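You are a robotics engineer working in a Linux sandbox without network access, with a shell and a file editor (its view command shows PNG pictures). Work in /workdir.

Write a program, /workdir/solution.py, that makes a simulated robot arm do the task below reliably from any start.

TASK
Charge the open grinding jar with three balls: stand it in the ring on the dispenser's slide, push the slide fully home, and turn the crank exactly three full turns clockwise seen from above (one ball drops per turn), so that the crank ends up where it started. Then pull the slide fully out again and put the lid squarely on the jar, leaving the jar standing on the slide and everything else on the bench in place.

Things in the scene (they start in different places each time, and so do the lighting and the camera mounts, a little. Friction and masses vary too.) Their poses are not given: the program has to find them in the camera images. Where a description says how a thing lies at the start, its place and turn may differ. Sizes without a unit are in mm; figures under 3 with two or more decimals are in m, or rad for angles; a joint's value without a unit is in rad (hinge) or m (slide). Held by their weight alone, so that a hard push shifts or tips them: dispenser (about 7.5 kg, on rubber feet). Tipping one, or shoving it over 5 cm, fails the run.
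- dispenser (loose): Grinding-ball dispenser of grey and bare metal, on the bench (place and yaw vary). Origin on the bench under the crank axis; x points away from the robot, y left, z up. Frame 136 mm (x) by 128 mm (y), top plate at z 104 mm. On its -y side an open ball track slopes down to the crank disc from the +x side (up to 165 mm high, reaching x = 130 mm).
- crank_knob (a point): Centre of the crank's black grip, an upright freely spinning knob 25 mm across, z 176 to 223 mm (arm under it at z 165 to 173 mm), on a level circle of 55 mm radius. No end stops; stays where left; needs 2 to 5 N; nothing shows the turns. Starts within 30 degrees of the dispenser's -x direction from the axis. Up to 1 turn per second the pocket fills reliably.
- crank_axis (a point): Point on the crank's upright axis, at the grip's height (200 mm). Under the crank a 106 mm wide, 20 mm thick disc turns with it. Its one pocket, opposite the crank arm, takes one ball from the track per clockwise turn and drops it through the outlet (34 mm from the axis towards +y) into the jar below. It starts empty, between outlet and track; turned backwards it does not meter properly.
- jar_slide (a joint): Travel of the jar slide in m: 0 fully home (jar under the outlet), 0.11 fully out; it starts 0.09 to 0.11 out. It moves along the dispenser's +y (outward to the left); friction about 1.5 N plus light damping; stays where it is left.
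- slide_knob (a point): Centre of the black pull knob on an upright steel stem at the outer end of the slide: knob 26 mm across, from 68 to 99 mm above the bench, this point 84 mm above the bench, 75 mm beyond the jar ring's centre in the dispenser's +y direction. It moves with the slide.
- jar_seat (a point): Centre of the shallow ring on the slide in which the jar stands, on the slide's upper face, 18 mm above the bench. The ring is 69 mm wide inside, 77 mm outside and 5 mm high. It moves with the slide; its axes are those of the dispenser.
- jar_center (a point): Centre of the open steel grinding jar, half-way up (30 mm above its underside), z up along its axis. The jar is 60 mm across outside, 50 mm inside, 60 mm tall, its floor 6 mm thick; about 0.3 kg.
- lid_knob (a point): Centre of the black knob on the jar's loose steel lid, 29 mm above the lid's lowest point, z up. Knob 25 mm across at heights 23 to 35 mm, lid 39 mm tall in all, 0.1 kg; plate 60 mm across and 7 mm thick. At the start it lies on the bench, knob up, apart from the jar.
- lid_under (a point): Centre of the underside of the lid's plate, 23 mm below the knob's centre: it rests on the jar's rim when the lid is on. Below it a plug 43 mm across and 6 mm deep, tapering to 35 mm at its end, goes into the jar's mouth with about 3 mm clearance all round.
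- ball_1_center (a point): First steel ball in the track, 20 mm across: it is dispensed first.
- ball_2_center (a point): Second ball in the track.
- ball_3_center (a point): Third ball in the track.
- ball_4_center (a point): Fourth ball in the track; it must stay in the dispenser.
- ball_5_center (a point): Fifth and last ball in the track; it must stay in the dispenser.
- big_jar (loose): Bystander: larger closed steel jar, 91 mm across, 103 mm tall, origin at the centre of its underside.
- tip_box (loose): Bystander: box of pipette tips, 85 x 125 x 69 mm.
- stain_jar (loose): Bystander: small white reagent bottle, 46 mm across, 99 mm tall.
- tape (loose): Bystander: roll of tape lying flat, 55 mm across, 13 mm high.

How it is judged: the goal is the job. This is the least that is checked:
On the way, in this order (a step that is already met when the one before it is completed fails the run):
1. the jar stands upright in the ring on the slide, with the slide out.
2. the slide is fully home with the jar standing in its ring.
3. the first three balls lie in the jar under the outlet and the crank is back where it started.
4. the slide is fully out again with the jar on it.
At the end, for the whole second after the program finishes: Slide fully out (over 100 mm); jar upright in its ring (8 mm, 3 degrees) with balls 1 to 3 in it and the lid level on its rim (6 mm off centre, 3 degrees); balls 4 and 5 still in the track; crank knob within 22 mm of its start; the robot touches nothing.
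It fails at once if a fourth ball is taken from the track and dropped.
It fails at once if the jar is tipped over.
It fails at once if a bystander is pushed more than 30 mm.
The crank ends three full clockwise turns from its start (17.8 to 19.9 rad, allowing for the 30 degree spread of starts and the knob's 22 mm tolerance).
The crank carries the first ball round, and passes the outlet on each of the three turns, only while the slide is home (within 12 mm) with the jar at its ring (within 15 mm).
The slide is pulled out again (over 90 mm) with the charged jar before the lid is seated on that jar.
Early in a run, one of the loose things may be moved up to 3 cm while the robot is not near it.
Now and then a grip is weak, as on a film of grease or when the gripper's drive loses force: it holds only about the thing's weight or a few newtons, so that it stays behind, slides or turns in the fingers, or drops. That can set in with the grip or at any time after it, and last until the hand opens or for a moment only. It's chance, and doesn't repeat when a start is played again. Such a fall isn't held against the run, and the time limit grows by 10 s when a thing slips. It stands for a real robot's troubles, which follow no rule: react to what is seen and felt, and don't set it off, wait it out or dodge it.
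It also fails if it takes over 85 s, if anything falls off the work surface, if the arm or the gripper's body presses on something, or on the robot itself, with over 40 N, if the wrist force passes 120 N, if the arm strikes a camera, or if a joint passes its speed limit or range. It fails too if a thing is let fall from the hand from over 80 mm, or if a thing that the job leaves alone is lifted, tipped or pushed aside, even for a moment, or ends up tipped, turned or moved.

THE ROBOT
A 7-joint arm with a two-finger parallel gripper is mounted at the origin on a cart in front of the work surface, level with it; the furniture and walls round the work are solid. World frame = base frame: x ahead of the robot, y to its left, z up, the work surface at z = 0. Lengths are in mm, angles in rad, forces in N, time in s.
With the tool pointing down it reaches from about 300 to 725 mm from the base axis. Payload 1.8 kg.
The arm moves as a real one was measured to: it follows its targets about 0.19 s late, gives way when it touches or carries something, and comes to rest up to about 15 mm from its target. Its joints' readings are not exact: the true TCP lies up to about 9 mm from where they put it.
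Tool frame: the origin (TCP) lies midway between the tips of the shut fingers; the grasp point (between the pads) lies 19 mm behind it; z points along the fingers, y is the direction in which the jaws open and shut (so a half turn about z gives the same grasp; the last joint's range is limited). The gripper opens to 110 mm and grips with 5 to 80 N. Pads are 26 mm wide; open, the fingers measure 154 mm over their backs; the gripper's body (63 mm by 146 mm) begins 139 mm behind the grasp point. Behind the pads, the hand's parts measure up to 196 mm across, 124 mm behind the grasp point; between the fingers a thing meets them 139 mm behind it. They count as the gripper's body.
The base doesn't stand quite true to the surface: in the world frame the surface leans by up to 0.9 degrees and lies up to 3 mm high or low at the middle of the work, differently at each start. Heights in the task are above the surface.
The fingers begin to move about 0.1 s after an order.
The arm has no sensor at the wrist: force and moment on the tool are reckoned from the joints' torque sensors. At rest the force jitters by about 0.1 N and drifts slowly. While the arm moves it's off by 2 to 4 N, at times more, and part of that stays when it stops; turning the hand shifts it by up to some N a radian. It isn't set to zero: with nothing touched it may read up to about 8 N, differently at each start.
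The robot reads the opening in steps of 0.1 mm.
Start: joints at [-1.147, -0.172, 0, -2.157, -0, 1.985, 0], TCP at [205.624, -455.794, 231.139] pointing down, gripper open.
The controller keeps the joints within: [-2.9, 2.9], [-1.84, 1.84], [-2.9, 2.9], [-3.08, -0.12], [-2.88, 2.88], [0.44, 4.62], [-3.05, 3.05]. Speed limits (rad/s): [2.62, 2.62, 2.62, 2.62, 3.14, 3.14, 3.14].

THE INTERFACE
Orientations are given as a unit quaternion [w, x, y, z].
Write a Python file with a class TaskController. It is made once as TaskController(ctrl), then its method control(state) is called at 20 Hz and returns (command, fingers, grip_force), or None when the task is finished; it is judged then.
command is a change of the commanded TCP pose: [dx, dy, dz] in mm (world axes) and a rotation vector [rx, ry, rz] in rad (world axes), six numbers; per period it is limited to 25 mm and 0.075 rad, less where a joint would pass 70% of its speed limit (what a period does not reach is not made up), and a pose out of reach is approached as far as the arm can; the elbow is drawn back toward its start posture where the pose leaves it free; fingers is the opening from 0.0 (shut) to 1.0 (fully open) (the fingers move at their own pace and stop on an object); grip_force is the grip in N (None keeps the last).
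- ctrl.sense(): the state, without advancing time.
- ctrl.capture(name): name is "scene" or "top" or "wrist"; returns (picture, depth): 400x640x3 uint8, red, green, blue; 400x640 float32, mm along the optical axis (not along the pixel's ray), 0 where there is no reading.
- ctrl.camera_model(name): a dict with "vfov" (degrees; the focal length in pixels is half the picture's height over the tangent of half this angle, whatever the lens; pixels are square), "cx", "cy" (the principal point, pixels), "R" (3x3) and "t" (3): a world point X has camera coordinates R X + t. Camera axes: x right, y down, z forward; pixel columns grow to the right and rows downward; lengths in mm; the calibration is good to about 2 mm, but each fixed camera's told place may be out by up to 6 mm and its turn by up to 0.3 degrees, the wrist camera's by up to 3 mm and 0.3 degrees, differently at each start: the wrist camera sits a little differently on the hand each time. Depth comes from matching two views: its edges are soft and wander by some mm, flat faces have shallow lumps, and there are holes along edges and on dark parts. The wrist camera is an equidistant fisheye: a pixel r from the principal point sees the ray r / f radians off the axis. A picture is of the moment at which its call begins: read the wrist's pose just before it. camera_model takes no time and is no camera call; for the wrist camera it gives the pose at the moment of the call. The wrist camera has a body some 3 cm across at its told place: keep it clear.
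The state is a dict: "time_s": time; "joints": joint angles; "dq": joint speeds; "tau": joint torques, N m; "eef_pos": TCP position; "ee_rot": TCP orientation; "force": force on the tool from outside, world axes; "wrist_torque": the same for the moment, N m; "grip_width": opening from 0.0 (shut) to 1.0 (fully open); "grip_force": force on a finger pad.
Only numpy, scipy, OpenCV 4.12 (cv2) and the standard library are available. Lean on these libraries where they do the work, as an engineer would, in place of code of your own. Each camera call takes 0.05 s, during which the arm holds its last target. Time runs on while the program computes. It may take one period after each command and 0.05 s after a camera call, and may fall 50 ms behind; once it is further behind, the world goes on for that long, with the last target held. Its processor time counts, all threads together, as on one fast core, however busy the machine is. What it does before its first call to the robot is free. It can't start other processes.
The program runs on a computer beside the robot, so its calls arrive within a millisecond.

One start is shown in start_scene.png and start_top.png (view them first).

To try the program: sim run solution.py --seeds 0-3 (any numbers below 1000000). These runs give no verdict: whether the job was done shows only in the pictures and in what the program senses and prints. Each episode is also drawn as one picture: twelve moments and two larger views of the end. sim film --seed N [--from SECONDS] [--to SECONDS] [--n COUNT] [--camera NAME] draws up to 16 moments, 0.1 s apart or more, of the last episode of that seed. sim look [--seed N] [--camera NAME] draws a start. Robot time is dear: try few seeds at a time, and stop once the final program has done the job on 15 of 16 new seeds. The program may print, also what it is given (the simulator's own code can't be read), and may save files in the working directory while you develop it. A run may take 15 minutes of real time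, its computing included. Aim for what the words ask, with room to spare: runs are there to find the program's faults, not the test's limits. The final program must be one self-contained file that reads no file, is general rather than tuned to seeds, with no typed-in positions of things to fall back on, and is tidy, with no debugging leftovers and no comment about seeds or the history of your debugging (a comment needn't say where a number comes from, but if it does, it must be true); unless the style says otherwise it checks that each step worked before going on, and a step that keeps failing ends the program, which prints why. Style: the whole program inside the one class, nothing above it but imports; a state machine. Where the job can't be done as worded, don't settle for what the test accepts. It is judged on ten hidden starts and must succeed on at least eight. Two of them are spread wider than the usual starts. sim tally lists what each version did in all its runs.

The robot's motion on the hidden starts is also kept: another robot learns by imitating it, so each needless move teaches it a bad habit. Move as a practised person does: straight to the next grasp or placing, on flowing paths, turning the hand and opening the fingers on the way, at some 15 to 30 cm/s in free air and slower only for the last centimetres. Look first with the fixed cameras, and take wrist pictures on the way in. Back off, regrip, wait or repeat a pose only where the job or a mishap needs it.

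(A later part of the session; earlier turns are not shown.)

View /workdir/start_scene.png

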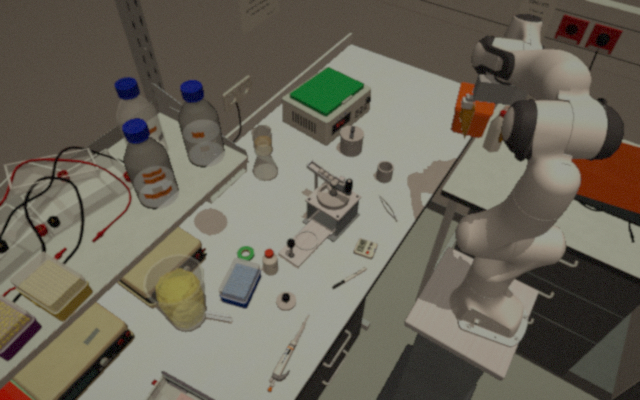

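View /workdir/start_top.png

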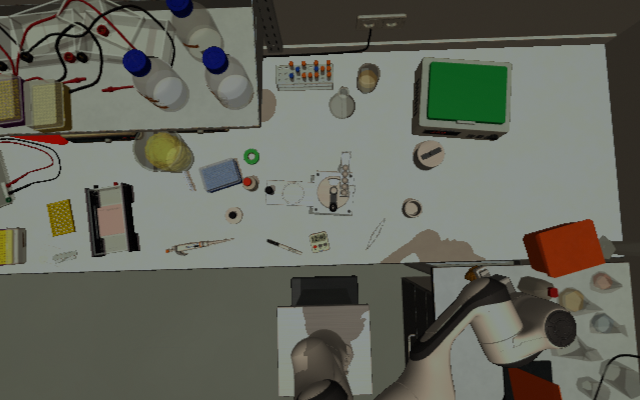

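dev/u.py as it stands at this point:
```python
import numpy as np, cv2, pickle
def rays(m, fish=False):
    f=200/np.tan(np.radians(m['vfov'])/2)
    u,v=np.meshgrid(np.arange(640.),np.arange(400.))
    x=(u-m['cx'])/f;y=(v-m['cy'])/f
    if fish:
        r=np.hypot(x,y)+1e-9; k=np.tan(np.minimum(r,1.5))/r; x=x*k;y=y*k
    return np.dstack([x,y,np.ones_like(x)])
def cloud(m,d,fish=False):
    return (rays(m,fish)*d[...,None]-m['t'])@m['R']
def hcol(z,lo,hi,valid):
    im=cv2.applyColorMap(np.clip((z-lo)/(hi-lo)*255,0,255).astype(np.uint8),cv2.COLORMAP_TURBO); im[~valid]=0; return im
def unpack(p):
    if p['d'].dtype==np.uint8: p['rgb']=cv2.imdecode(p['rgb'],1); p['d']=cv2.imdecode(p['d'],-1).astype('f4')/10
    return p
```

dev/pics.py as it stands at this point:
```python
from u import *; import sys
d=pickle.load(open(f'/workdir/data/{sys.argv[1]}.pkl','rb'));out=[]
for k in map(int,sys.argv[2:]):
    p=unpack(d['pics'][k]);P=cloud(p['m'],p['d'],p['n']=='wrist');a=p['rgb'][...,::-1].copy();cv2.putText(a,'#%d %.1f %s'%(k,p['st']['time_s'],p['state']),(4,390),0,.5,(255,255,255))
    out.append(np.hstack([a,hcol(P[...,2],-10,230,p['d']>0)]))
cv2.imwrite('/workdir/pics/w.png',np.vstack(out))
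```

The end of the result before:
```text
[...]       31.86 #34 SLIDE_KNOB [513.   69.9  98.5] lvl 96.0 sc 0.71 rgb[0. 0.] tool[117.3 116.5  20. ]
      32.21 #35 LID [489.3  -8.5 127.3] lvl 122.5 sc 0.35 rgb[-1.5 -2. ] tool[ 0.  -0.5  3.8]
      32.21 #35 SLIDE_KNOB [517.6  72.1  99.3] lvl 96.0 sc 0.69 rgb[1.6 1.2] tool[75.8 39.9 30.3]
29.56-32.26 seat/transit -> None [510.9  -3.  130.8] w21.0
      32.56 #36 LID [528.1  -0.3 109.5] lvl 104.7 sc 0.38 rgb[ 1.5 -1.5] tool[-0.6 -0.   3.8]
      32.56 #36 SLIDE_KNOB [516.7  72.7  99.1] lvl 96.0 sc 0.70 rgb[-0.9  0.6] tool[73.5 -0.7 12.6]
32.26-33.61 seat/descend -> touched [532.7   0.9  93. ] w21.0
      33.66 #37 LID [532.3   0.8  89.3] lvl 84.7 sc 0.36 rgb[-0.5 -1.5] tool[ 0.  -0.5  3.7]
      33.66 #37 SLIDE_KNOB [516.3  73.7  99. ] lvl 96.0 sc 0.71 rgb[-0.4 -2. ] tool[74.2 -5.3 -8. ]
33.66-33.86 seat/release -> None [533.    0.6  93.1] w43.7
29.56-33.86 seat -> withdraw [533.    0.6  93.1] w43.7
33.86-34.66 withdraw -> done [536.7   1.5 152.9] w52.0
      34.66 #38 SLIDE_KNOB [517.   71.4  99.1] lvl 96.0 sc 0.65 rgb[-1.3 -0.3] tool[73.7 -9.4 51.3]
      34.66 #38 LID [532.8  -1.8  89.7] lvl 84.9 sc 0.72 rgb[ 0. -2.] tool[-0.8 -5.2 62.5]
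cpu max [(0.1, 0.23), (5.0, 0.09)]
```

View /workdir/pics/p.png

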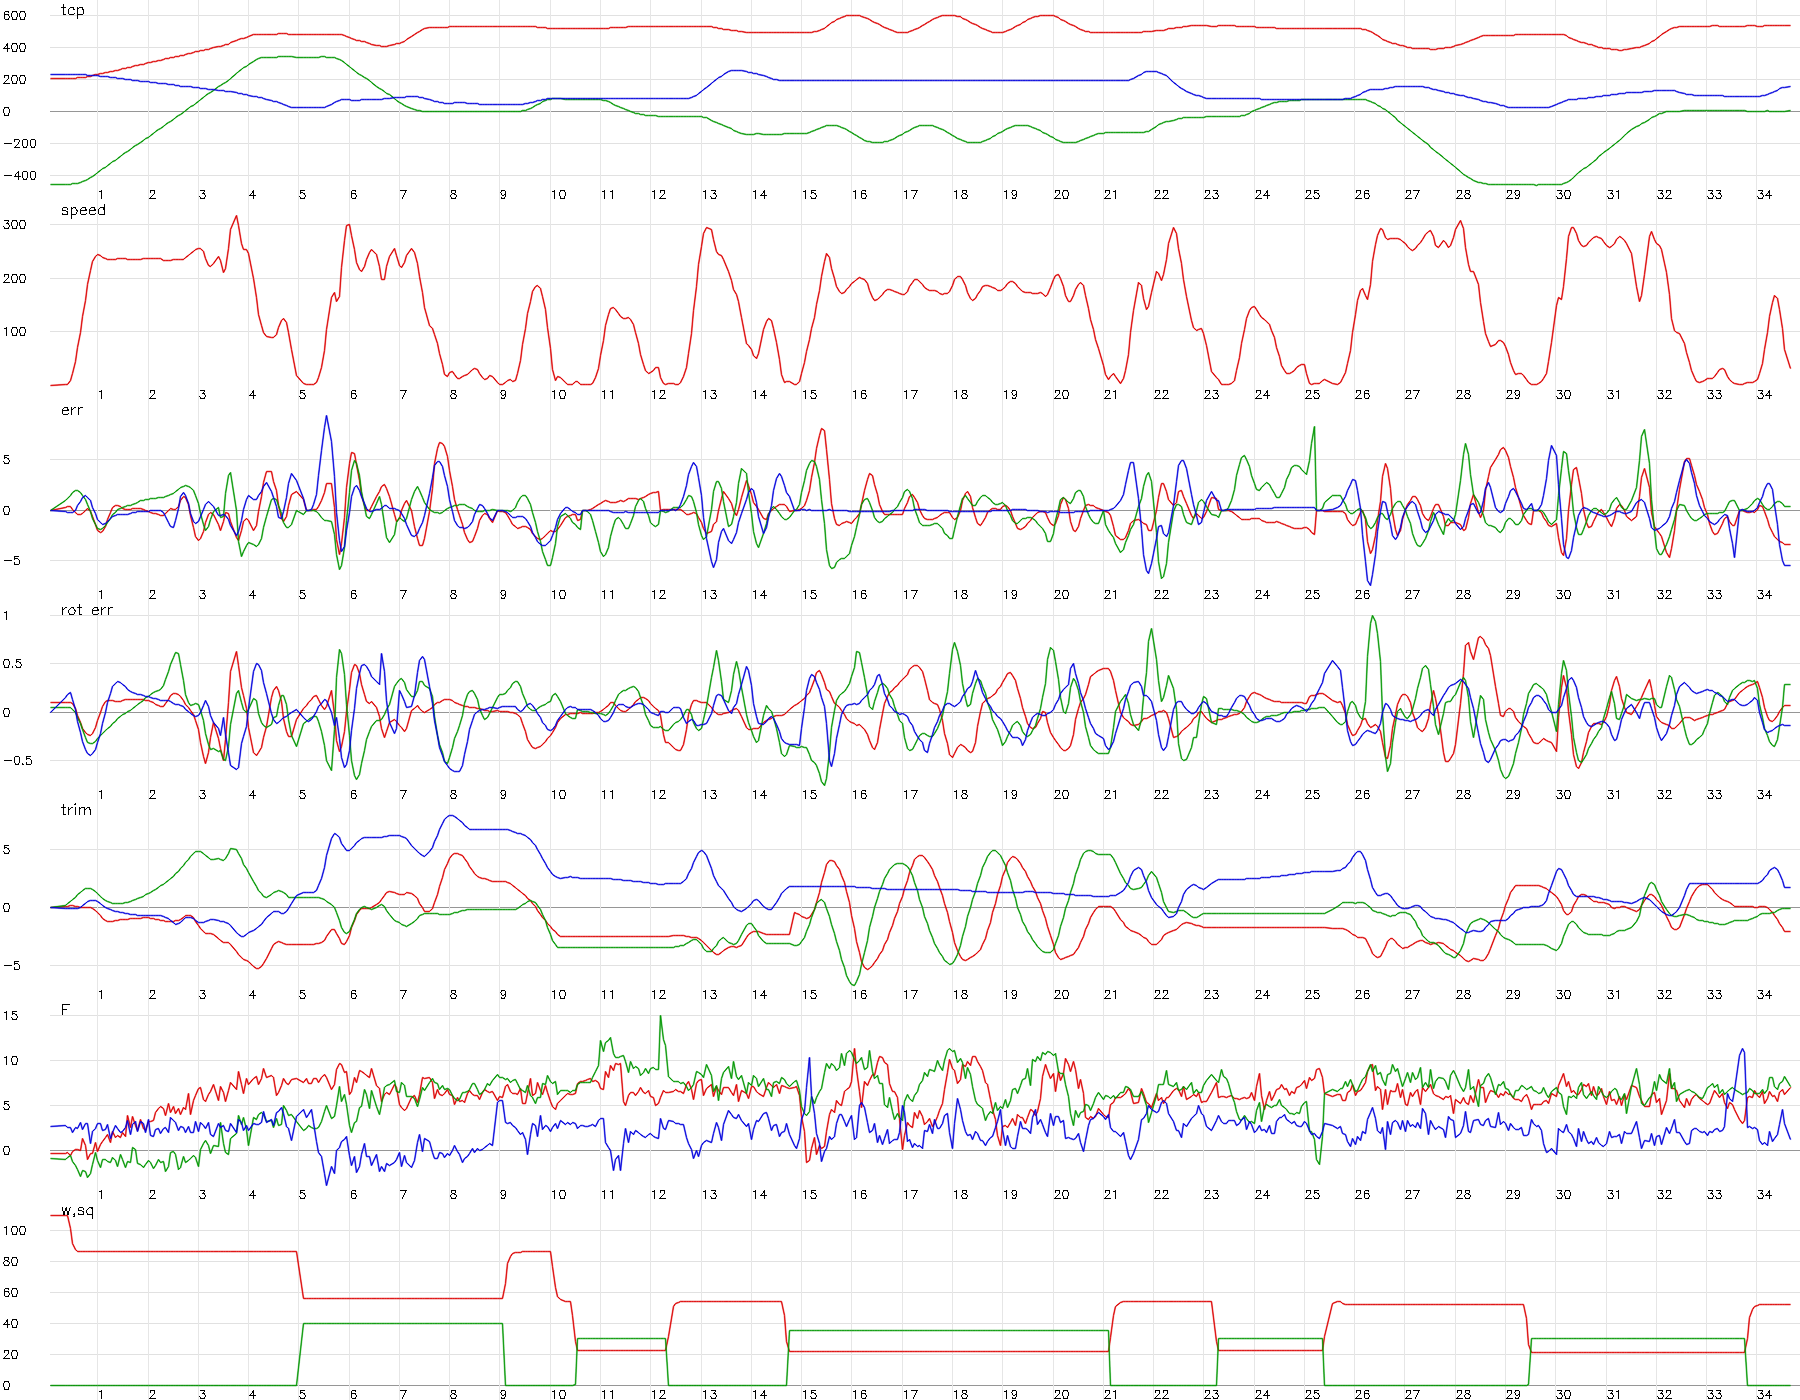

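```bash
cd /workdir; cat > dev/crop.py <<'E'
from u import *; import sys
d=pickle.load(open(f'/workdir/data/{sys.argv[1]}.pkl','rb'));out=[]
for k in map(int,sys.argv[2:]):
    p=unpack(d['pics'][k]);P=cloud(p['m'],p['d'],True);sl=np.s_[90:360,200:440]
    a=cv2.convertScaleAbs(p['rgb'][sl][...,::-1],alpha=1.5);z=p['st']['eef_pos'][2]
    a=cv2.resize(np.vstack([a,hcol(P[...,2],0,130 if z<170 else 240,p['d']>0)[sl]]),None,fx=1.9,fy=1.9,interpolation=cv2.INTER_CUBIC);cv2.putText(a,'#%d'%k,(4,20),0,.6,(0,0,255));out.append(a)
cv2.imwrite('/workdir/pics/w.png',np.hstack(out))
E
python3 dev/crop.py run8 10 11 27 37
```

View /workdir/pics/w.png

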